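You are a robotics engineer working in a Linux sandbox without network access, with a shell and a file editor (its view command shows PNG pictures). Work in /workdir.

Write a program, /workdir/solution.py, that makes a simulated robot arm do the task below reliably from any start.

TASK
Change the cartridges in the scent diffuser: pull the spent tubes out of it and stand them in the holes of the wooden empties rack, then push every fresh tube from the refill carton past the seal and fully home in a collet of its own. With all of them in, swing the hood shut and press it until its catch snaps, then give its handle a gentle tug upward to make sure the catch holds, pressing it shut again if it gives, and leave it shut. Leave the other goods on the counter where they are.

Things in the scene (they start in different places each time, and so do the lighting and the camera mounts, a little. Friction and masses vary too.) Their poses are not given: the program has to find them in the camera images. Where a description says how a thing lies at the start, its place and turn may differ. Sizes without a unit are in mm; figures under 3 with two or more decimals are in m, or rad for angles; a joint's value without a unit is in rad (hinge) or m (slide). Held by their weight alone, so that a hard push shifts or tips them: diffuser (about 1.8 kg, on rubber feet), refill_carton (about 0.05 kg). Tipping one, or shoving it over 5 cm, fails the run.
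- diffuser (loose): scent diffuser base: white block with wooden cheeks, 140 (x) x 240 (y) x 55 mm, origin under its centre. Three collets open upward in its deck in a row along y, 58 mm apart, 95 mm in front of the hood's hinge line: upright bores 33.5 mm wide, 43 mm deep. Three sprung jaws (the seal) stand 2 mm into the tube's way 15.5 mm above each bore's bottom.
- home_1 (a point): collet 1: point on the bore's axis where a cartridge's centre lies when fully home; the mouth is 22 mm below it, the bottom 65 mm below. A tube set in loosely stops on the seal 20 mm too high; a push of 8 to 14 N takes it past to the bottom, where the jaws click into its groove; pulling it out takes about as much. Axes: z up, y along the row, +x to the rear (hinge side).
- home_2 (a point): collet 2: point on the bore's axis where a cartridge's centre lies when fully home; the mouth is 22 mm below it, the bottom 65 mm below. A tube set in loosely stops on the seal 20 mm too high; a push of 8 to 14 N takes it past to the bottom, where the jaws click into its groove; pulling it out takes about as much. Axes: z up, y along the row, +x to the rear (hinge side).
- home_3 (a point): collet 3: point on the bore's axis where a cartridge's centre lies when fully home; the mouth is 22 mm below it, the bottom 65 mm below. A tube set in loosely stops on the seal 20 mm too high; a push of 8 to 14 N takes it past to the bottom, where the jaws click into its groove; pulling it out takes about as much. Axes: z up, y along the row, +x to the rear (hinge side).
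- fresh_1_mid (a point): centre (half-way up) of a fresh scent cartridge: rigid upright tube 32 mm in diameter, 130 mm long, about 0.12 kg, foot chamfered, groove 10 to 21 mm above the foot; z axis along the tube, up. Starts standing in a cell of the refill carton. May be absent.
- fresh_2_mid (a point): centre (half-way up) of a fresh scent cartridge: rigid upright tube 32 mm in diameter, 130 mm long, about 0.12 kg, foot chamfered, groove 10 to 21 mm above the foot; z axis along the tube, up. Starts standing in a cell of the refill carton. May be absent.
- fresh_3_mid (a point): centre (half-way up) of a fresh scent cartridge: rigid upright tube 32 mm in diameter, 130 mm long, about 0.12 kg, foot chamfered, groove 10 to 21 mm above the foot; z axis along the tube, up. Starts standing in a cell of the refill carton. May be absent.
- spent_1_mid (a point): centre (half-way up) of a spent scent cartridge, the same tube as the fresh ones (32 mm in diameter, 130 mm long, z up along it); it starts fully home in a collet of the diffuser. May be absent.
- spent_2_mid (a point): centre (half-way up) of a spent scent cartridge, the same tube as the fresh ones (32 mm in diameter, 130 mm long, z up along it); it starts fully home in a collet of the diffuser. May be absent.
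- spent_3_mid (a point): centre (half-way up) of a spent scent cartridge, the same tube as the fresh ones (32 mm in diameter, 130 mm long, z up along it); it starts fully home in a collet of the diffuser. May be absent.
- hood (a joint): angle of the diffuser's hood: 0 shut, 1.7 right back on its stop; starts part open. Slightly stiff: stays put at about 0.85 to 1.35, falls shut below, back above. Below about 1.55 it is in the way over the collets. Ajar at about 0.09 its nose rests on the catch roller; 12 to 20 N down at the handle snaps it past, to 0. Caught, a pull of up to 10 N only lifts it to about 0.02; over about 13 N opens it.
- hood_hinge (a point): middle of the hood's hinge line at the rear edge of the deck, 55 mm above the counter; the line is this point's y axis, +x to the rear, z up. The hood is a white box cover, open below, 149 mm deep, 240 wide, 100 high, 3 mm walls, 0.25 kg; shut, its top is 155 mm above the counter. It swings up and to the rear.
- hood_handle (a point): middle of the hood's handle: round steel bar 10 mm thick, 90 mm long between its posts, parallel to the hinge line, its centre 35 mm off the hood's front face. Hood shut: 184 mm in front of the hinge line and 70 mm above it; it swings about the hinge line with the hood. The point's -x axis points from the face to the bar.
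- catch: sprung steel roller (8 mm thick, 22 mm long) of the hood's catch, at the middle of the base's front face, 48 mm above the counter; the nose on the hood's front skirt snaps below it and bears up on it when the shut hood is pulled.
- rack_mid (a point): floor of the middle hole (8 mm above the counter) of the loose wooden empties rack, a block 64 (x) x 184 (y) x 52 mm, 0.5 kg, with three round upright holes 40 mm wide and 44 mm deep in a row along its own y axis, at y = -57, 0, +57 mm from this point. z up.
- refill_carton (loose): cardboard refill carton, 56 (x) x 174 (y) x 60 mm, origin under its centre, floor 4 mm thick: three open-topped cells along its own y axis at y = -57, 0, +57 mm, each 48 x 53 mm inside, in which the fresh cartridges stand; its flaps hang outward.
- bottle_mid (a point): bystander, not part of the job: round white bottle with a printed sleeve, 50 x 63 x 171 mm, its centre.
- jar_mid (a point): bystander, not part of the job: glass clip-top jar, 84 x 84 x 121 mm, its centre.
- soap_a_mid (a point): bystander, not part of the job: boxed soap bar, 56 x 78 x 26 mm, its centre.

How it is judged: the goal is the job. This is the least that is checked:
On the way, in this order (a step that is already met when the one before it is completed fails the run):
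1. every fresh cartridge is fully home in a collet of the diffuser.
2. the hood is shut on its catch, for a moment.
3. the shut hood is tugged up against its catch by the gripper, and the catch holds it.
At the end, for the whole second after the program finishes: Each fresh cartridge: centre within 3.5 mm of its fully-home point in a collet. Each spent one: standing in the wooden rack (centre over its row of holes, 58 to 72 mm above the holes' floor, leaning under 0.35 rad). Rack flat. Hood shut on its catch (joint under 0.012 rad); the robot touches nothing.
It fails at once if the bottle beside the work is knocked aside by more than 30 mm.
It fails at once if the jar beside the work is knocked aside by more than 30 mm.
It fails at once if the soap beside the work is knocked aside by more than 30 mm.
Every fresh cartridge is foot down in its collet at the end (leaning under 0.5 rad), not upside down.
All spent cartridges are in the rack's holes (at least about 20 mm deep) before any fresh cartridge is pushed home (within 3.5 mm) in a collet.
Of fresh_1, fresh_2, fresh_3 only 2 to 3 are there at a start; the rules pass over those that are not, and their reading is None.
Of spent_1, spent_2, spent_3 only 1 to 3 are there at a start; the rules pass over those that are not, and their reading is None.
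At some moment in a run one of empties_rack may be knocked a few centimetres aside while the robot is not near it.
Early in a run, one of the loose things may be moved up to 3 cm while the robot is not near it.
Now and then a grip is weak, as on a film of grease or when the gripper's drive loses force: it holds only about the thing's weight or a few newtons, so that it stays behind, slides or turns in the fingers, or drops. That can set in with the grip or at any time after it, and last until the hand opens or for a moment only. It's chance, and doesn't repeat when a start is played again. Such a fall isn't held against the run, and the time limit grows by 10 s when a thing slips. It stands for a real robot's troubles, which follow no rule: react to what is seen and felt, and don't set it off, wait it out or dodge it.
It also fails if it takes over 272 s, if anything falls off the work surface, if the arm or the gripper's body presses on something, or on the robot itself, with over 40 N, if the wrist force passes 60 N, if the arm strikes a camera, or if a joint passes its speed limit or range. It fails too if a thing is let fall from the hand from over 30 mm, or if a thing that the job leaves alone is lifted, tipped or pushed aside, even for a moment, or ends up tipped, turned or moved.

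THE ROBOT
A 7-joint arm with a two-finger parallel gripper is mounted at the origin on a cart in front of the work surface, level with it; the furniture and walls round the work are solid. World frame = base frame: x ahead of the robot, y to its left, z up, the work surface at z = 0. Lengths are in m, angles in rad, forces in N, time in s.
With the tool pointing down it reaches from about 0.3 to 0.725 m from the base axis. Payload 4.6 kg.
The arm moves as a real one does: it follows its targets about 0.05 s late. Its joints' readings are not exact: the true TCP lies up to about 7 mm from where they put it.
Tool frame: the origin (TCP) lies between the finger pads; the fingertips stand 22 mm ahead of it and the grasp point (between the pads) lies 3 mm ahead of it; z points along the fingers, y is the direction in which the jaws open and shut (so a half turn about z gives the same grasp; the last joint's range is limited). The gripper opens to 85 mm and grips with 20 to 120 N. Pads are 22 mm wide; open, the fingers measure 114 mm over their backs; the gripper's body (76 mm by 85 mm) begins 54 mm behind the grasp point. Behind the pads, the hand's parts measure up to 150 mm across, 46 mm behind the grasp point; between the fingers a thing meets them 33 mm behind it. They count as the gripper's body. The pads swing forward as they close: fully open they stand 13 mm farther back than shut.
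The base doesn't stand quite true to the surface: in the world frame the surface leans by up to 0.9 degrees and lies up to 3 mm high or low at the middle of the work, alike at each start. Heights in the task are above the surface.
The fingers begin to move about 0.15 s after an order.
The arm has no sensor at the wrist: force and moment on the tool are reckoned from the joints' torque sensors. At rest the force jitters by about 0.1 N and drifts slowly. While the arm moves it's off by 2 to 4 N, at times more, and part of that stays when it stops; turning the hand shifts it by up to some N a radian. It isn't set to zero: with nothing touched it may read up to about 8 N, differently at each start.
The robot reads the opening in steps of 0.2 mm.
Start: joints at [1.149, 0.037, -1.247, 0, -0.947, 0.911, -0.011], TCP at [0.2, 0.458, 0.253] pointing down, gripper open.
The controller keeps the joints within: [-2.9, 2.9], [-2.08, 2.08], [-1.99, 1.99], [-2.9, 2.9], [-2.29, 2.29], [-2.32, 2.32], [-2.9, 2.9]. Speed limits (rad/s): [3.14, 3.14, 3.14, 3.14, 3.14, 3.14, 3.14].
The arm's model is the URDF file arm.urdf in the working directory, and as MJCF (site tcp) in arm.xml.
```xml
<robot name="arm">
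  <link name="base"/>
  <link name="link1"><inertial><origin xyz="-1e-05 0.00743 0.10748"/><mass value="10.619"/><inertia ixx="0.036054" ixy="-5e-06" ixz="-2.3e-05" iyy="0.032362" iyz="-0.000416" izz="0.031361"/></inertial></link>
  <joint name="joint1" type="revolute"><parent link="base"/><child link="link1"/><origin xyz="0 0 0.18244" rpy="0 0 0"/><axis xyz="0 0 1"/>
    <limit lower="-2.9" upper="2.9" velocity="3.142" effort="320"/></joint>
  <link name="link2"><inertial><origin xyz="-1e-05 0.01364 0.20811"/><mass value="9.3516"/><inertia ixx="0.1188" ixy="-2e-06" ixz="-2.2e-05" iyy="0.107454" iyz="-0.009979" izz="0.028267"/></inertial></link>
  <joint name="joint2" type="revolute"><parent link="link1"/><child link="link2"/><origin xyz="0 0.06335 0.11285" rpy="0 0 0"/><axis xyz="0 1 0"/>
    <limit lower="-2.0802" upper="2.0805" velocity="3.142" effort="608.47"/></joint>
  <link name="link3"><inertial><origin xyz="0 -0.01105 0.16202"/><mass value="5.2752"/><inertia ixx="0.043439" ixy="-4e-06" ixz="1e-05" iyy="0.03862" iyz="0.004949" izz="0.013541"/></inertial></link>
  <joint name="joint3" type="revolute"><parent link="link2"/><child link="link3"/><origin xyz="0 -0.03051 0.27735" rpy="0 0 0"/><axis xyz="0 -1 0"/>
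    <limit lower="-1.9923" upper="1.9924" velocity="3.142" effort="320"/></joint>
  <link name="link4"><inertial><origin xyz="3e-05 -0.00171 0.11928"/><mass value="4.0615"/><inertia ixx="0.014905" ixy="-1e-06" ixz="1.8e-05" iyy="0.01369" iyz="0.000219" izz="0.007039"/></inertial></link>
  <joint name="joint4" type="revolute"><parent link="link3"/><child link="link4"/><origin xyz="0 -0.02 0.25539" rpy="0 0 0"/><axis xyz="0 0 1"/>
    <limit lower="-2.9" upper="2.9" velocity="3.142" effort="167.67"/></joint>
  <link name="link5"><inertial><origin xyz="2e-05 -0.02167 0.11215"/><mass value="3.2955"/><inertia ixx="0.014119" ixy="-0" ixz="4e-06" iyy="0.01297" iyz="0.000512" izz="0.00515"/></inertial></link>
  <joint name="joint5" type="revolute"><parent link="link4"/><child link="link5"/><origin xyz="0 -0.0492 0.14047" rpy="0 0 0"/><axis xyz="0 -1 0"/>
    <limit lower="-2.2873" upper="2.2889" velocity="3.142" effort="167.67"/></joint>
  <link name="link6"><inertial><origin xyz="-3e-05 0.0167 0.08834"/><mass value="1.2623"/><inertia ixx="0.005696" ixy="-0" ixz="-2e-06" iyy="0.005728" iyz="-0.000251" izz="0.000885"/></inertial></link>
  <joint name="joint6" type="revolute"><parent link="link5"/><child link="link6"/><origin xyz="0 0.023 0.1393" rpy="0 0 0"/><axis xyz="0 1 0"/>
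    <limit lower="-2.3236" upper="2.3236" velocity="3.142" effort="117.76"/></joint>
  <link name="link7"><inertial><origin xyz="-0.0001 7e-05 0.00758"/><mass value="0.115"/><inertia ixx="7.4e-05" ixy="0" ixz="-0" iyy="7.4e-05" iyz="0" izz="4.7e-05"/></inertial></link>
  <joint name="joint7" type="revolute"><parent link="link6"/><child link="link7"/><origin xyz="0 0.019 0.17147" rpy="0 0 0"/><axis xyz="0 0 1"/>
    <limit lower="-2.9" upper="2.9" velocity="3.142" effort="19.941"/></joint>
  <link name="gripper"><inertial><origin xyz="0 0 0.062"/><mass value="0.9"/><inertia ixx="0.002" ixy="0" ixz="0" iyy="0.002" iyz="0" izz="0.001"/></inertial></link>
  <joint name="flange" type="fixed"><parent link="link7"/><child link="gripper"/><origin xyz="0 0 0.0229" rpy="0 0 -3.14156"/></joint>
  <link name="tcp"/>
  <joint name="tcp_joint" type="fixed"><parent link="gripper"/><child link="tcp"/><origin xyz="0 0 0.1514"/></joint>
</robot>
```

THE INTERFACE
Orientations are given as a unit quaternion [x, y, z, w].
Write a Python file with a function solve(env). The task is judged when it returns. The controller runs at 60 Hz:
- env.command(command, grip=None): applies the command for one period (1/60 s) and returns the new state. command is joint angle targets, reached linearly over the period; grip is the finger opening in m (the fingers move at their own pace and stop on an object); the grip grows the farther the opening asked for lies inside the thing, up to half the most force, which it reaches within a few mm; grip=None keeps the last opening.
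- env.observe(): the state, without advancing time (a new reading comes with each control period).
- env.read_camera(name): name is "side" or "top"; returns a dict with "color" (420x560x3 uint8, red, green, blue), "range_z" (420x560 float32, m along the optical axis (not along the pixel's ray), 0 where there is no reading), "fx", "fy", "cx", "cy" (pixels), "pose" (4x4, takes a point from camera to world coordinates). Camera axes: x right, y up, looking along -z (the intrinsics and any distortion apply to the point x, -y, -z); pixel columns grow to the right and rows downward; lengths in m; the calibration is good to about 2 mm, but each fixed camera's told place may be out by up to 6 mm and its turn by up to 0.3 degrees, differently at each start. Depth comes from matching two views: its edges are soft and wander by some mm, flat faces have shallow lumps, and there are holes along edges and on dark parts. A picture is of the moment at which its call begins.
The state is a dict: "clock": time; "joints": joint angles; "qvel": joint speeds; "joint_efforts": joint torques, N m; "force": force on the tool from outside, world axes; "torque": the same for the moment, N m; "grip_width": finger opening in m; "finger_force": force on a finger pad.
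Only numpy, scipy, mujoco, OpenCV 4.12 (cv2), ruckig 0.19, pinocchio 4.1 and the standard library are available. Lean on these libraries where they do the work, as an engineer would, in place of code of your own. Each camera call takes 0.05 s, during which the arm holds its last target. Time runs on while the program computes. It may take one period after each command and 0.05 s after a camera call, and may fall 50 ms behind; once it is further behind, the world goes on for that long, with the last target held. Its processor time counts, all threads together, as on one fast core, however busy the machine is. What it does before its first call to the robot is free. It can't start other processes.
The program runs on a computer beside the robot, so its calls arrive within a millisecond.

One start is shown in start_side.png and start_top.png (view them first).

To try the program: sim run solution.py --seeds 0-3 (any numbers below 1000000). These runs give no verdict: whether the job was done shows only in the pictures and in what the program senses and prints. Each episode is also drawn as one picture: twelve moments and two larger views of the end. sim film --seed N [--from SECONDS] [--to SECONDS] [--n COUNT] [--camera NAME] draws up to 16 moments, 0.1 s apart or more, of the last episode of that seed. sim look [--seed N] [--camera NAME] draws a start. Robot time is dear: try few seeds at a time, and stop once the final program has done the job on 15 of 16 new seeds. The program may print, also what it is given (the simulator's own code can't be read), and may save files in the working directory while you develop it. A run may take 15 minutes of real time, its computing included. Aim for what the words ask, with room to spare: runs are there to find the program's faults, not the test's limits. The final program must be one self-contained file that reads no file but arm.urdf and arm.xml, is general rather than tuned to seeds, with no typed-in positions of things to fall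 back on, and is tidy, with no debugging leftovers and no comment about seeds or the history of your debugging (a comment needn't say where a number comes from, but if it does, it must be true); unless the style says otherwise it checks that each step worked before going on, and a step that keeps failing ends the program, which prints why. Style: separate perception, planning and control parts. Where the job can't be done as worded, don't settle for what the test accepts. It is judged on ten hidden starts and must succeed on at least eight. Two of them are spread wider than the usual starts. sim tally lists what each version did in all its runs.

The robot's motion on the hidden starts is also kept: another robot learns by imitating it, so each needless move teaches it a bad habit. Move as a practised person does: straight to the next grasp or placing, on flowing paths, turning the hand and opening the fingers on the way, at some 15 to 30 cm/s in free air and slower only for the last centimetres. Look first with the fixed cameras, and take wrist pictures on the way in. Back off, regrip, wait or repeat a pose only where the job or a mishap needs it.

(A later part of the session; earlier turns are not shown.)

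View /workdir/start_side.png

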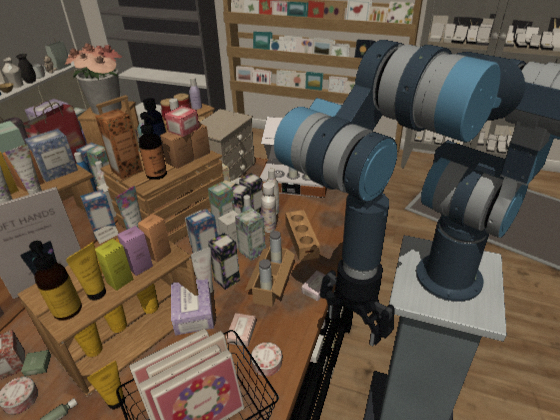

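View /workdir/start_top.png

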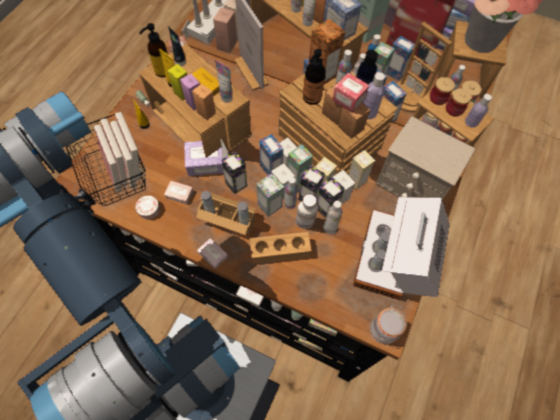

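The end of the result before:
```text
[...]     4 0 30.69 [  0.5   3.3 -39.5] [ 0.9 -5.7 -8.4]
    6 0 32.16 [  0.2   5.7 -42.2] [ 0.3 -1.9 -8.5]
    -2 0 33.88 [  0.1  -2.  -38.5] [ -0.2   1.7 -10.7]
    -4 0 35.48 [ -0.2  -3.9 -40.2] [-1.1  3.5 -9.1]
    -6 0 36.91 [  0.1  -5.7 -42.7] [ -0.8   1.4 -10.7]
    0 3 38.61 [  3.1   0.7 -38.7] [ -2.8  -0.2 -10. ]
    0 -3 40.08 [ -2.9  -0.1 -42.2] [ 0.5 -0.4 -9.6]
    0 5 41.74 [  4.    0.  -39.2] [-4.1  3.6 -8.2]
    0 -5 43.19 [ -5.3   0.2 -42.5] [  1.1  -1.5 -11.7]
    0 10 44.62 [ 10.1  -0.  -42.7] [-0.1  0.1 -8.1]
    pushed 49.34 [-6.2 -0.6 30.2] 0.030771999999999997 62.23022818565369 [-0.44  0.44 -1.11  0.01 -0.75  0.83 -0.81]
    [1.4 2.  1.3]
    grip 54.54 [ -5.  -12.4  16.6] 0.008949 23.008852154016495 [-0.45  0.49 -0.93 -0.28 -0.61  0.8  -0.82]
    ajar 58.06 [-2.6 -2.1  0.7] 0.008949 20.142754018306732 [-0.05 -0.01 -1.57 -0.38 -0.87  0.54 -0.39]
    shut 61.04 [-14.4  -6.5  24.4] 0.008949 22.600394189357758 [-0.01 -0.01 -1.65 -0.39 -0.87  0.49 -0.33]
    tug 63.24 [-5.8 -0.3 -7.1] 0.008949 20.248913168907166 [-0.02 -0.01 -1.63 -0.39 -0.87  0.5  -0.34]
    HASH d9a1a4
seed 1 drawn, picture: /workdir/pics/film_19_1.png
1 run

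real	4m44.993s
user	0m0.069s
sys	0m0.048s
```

```bash
cd /workdir; cat > v.py <<'E'
from pl import *
r=L('e2_1')
rows=[('F',r['force']),('T',r['torque']),('z',1e3*np.c_[r['p'][:,2],r['pc'][:,2]].clip(.11,.19)),('err',1e3*(r['p']-r['pc']).clip(-.005,.005)),('w',np.c_[r['grip_width']*1e3,r['finger_force']])]
plot(r['clock'],rows,'pics/a1.png',13,19,W=640)
plot(r['clock'],rows,'pics/a2.png',44.5,50.5,W=640)
plot(r['clock'],rows,'pics/a3.png',57,65,W=720)
cv2.imwrite('pics/a.png',np.hstack([cv2.imread(f'pics/a{i}.png') for i in(1,2,3)]))
plot(r['clock'],[rows[i] for i in (0,1,2,3)],'pics/c.png',27.5,45,W=2000)
ims=[]
for n,s,c in r['pics']:
    if n!='side':continue
    p=fk(s['joints'])[0];q=(p-c['pose'][:3,3])@c['pose'][:3,:3];u=int(c['cx']-c['fx']*q[0]/q[2]);v=int(c['cy']+c['fx']*q[1]/q[2])
    im=cv2.getRectSubPix(c['color'][...,::-1].copy(),(80,140),(u,v-15));im=cv2.resize(im,None,fx=4,fy=4,interpolation=cv2.INTER_CUBIC);cv2.putText(im,f"{s['clock']:.1f}",(5,20),0,.6,(0,255,0),2);ims.append(im)
ims+=[ims[0]*0]*3
cv2.imwrite('pics/b.png',np.vstack([np.hstack(ims[i:i+6]) for i in(0,6,12)]))
E
python v.py
```

View /workdir/pics/a.png

View /workdir/pics/c.png

View /workdir/pics/b.png

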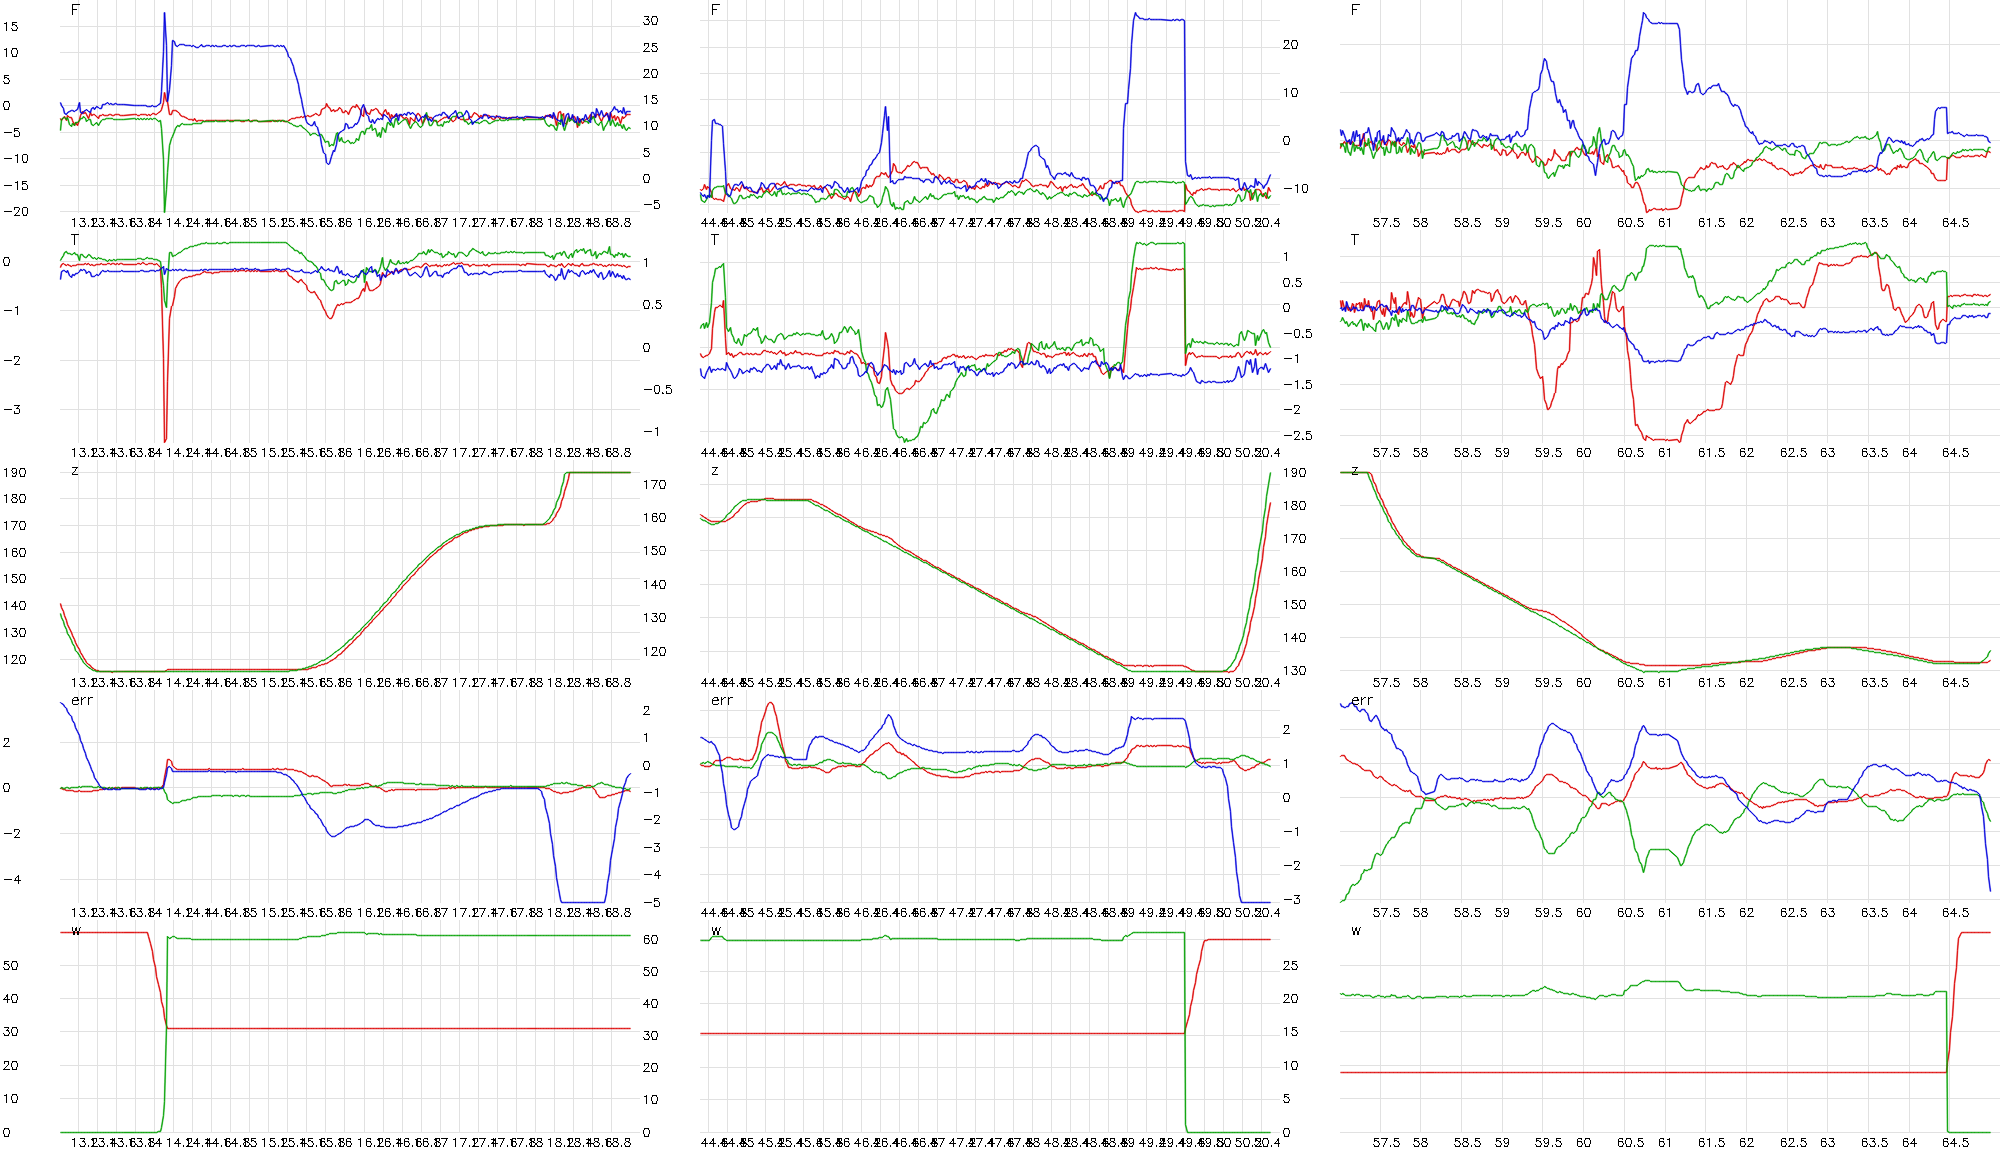

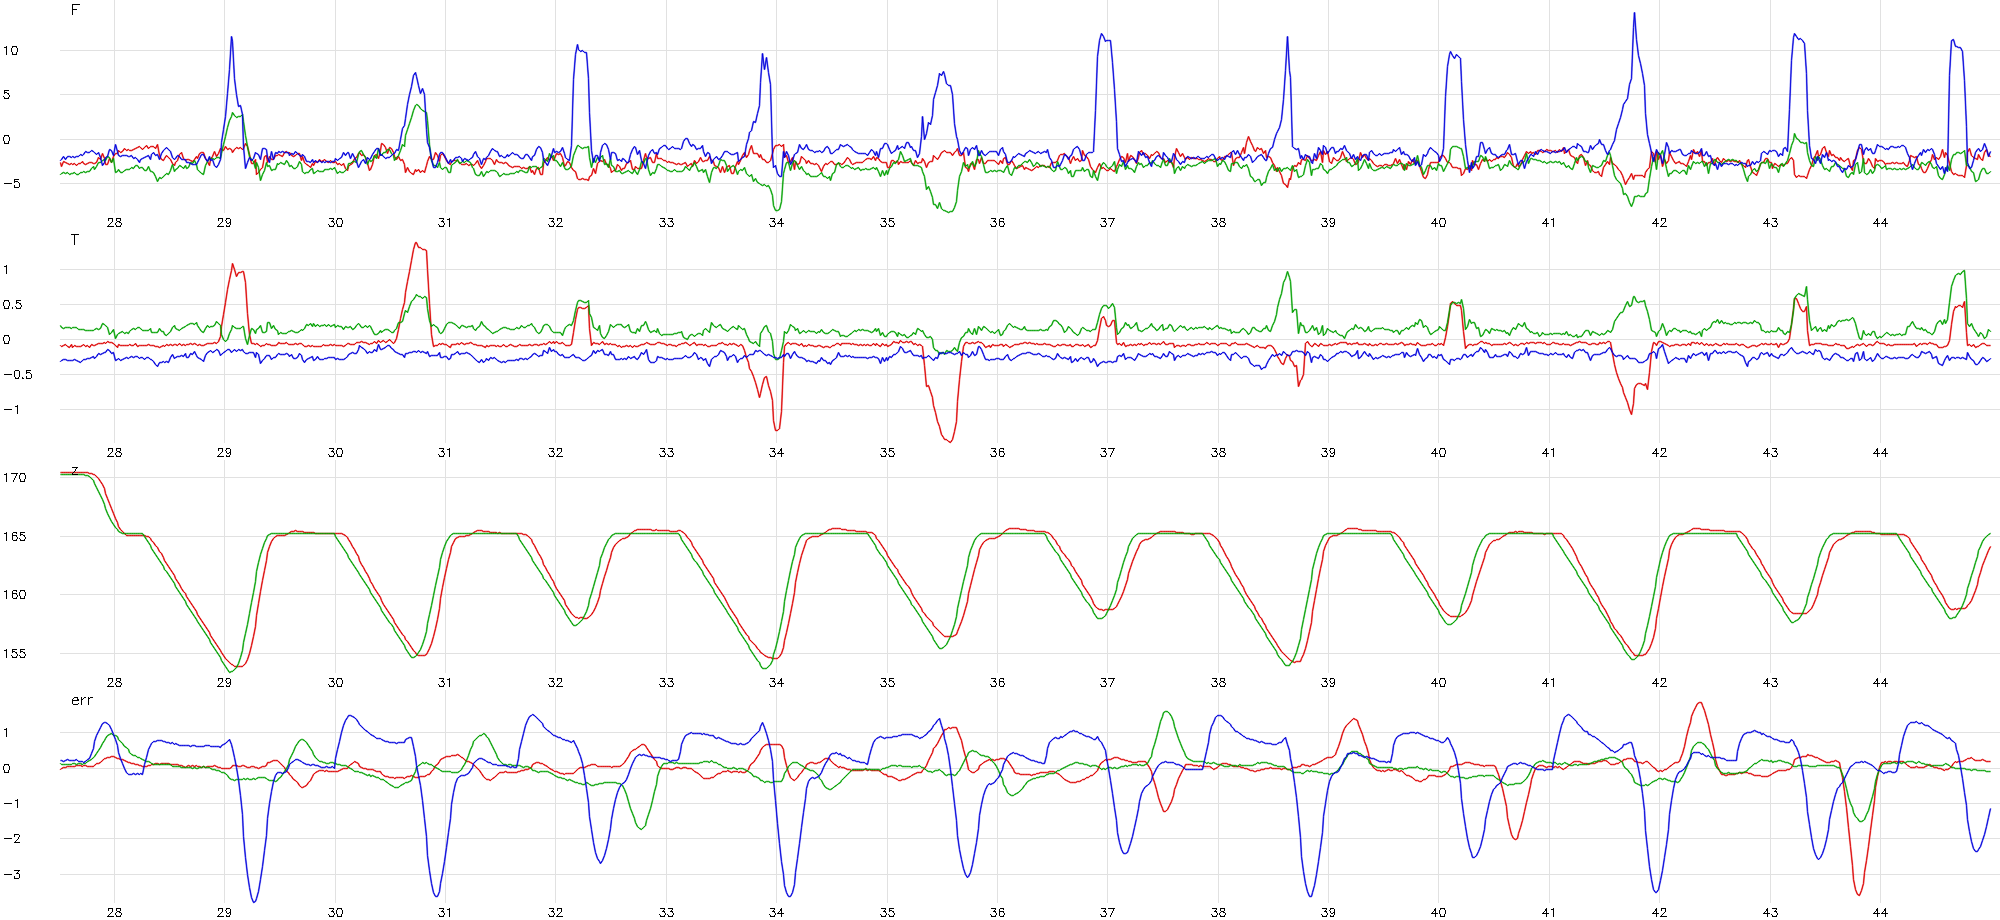

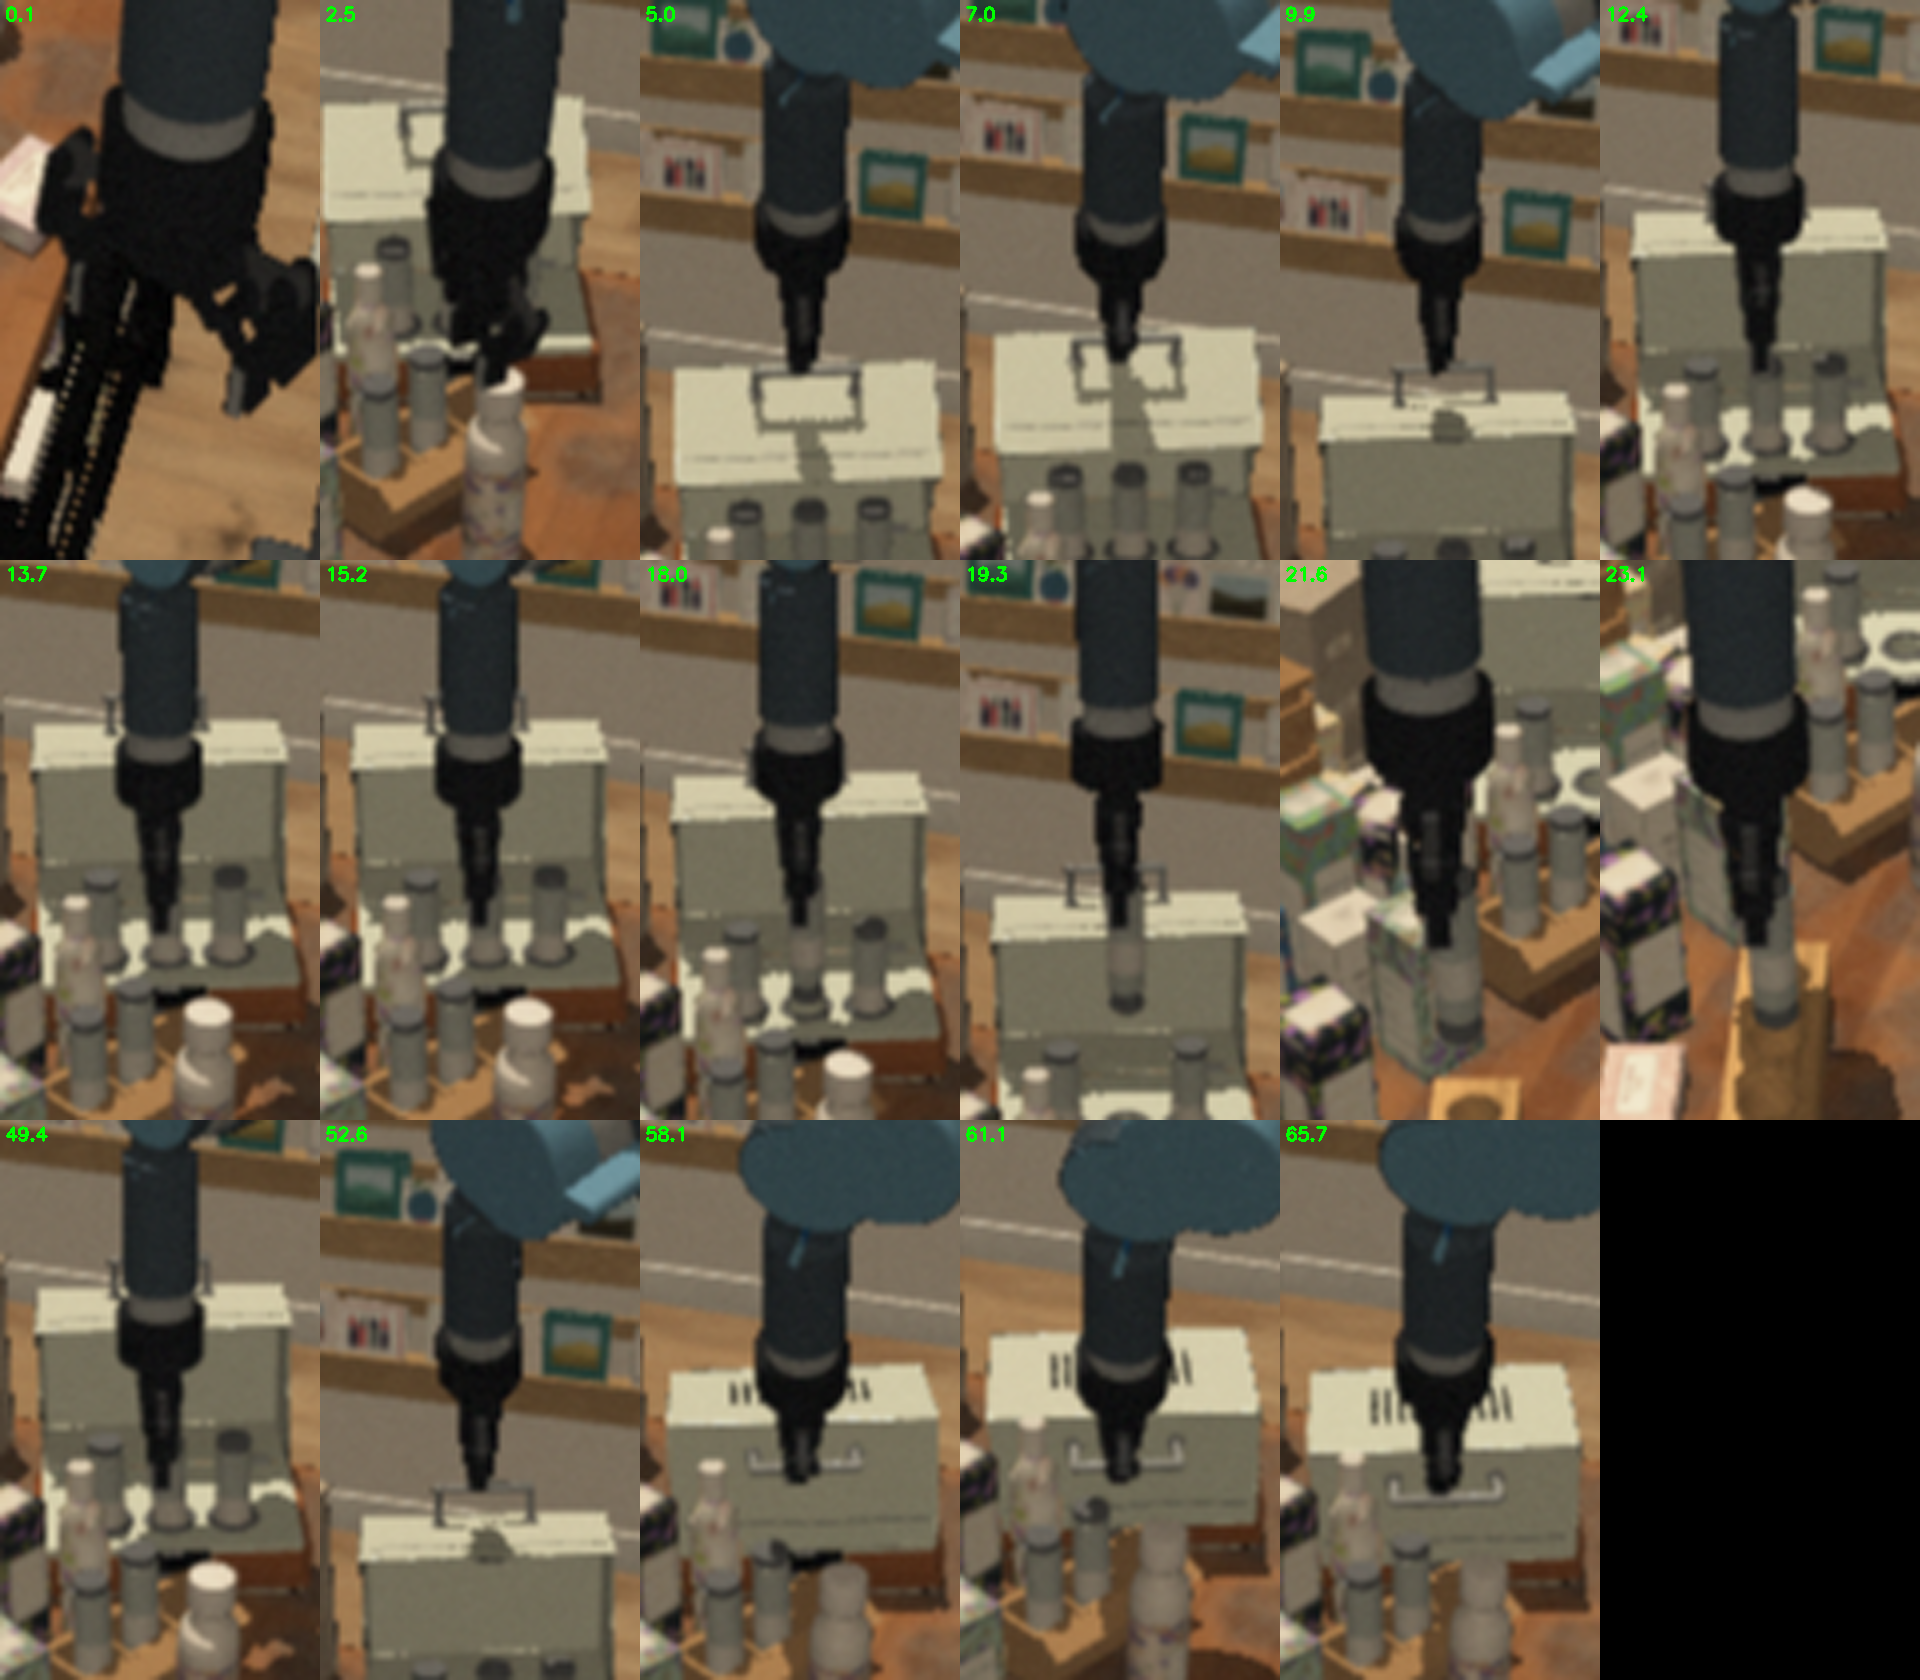

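```bash
cd /workdir; cat > v.py <<'E'
from pl import *
from p0 import *
from u import load
np.set_printoptions(precision=1,suppress=True)
def handm(p,R,cam,par):
    ax=-R[:,2];d=cam-(p+.16*ax);d/=np.linalg.norm(d);l=np.cross(ax,d);l/=np.linalg.norm(l);f=np.cross(l,ax)
    c=p+par[0]*l+par[1]*ax;ax2=ax+par[2]*l;E=[]
    r6,rb,rr,z6=par[3:7];P=lambda z:c+.16*ax+(z-.16)*ax2
    for s in(-1,1):
        E+=[seg(P(.185)+s*r6*l,P(.27)+s*r6*l),seg(P(.11)+s*rb*l,P(.148)+s*rb*l)]
    a=np.linspace(-1.1,1.1,16)[:,None]
    for r,z in((r6,z6),(rr,.1514)): E.append(np.stack([P(z)+r*(np.cos(a)*f+np.sin(a)*l),-np.sin(a)*f+np.cos(a)*l],1))
    return np.vstack(E)
ims=[]
for k in('e2_1','e1_0'):
  r=L(k)
  for n,s,c in r['pics']:
    if n!='side':continue
    v=View(c);v.H[:]=0;p,R=fk(s['joints']);best=None
    for a in np.arange(-.012,.0121,.004):
      for b in np.arange(-.012,.0121,.006):
        q,sc=edgefit(v,lambda x:handm(p,R,v.t,[*x,0,.035,.038,.0315,.174]),[a,b],(2,1.5))
        if best is None or sc>best[1]:best=q,sc
    q,sc=edgefit(v,lambda x:handm(p,R,v.t,[*x,.0315,.1743] if 0 else [*x[:5],.0315,x[5]]),[*best[0],0,.035,.038,.174],(2,1.5,1.5))
    print(round(s['clock'],1),q*1e3,round(sc,2))
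    if len(ims)<12 and s['clock']<24:
        S=6;im=cv2.resize((255*(c['color'][...,::-1]/255)**.6).astype(np.uint8),None,fx=S,fy=S,interpolation=cv2.INTER_CUBIC);draw(im,v,handm(p,R,v.t,[*q[:5],.0315,q[5]]),S)
        ims.append(cv2.getRectSubPix(im,(320,600),tuple(v.proj(p-.13*R[:,2])*S)))
cv2.imwrite('pics/a.png',np.vstack([np.hstack(ims[:6]),np.hstack(ims[6:12])]))
E
python v.py
```

View /workdir/pics/a.png

```text
0.1 [  0.7   4.   -8.6  33.3  37.5 173.5] 0.74
2.5 [ -0.5   3.9  12.7  32.   37.7 172.8] 0.94
5.0 [ -1.2   6.6  11.4  32.1  38.2 172.1] 0.97
7.0 [ -2.    6.7  15.1  32.   37.8 172.8] 0.95
9.9 [ -2.    7.4  18.9  32.2  37.8 172.3] 0.91
12.4 [ -1.1   3.8   2.9  32.4  38.1 174. ] 0.98
13.7 [ -1.1   4.6  11.9  32.   37.6 173. ] 0.99
15.2 [ -1.1   4.4   7.1  32.9  37.7 173.8] 0.96
18.0 [ -1.    3.8   6.3  32.4  37.6 173.6] 0.99
19.3 [ -1.6   3.5   7.8  32.1  36.9 174.1] 0.87
21.6 [ -0.3   3.2  12.8  32.1  37.7 173.3] 0.97
23.1 [ -1.1   3.6 -10.4  34.2  37.9 174.5] 0.75
49.4 [ -1.3   4.4   7.4  31.4  37.2 173.2] 0.99
52.6 [ -1.8   6.9  17.9  32.1  37.7 173.2] 0.9
58.1 [ -1.    6.8   9.4  31.8  37.5 170.7] 0.95
61.1 [ -1.5   6.7   6.6  32.1  41.5 172.2] 0.89
65.7 [ -1.1   6.9   6.8  32.2  38.  171.9] 0.95
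0.1 [  0.8  -5.5  -8.   33.4  38.1 174.4] 0.71
4.8 [ -4.   -7.8  20.7  32.2  38.2 172.8] 0.84
6.1 [ -2.7  -7.9   0.5  32.4  37.3 174.2] 0.89
7.2 [ -2.7  -8.1   1.   32.3  37.3 173.9] 0.91
```

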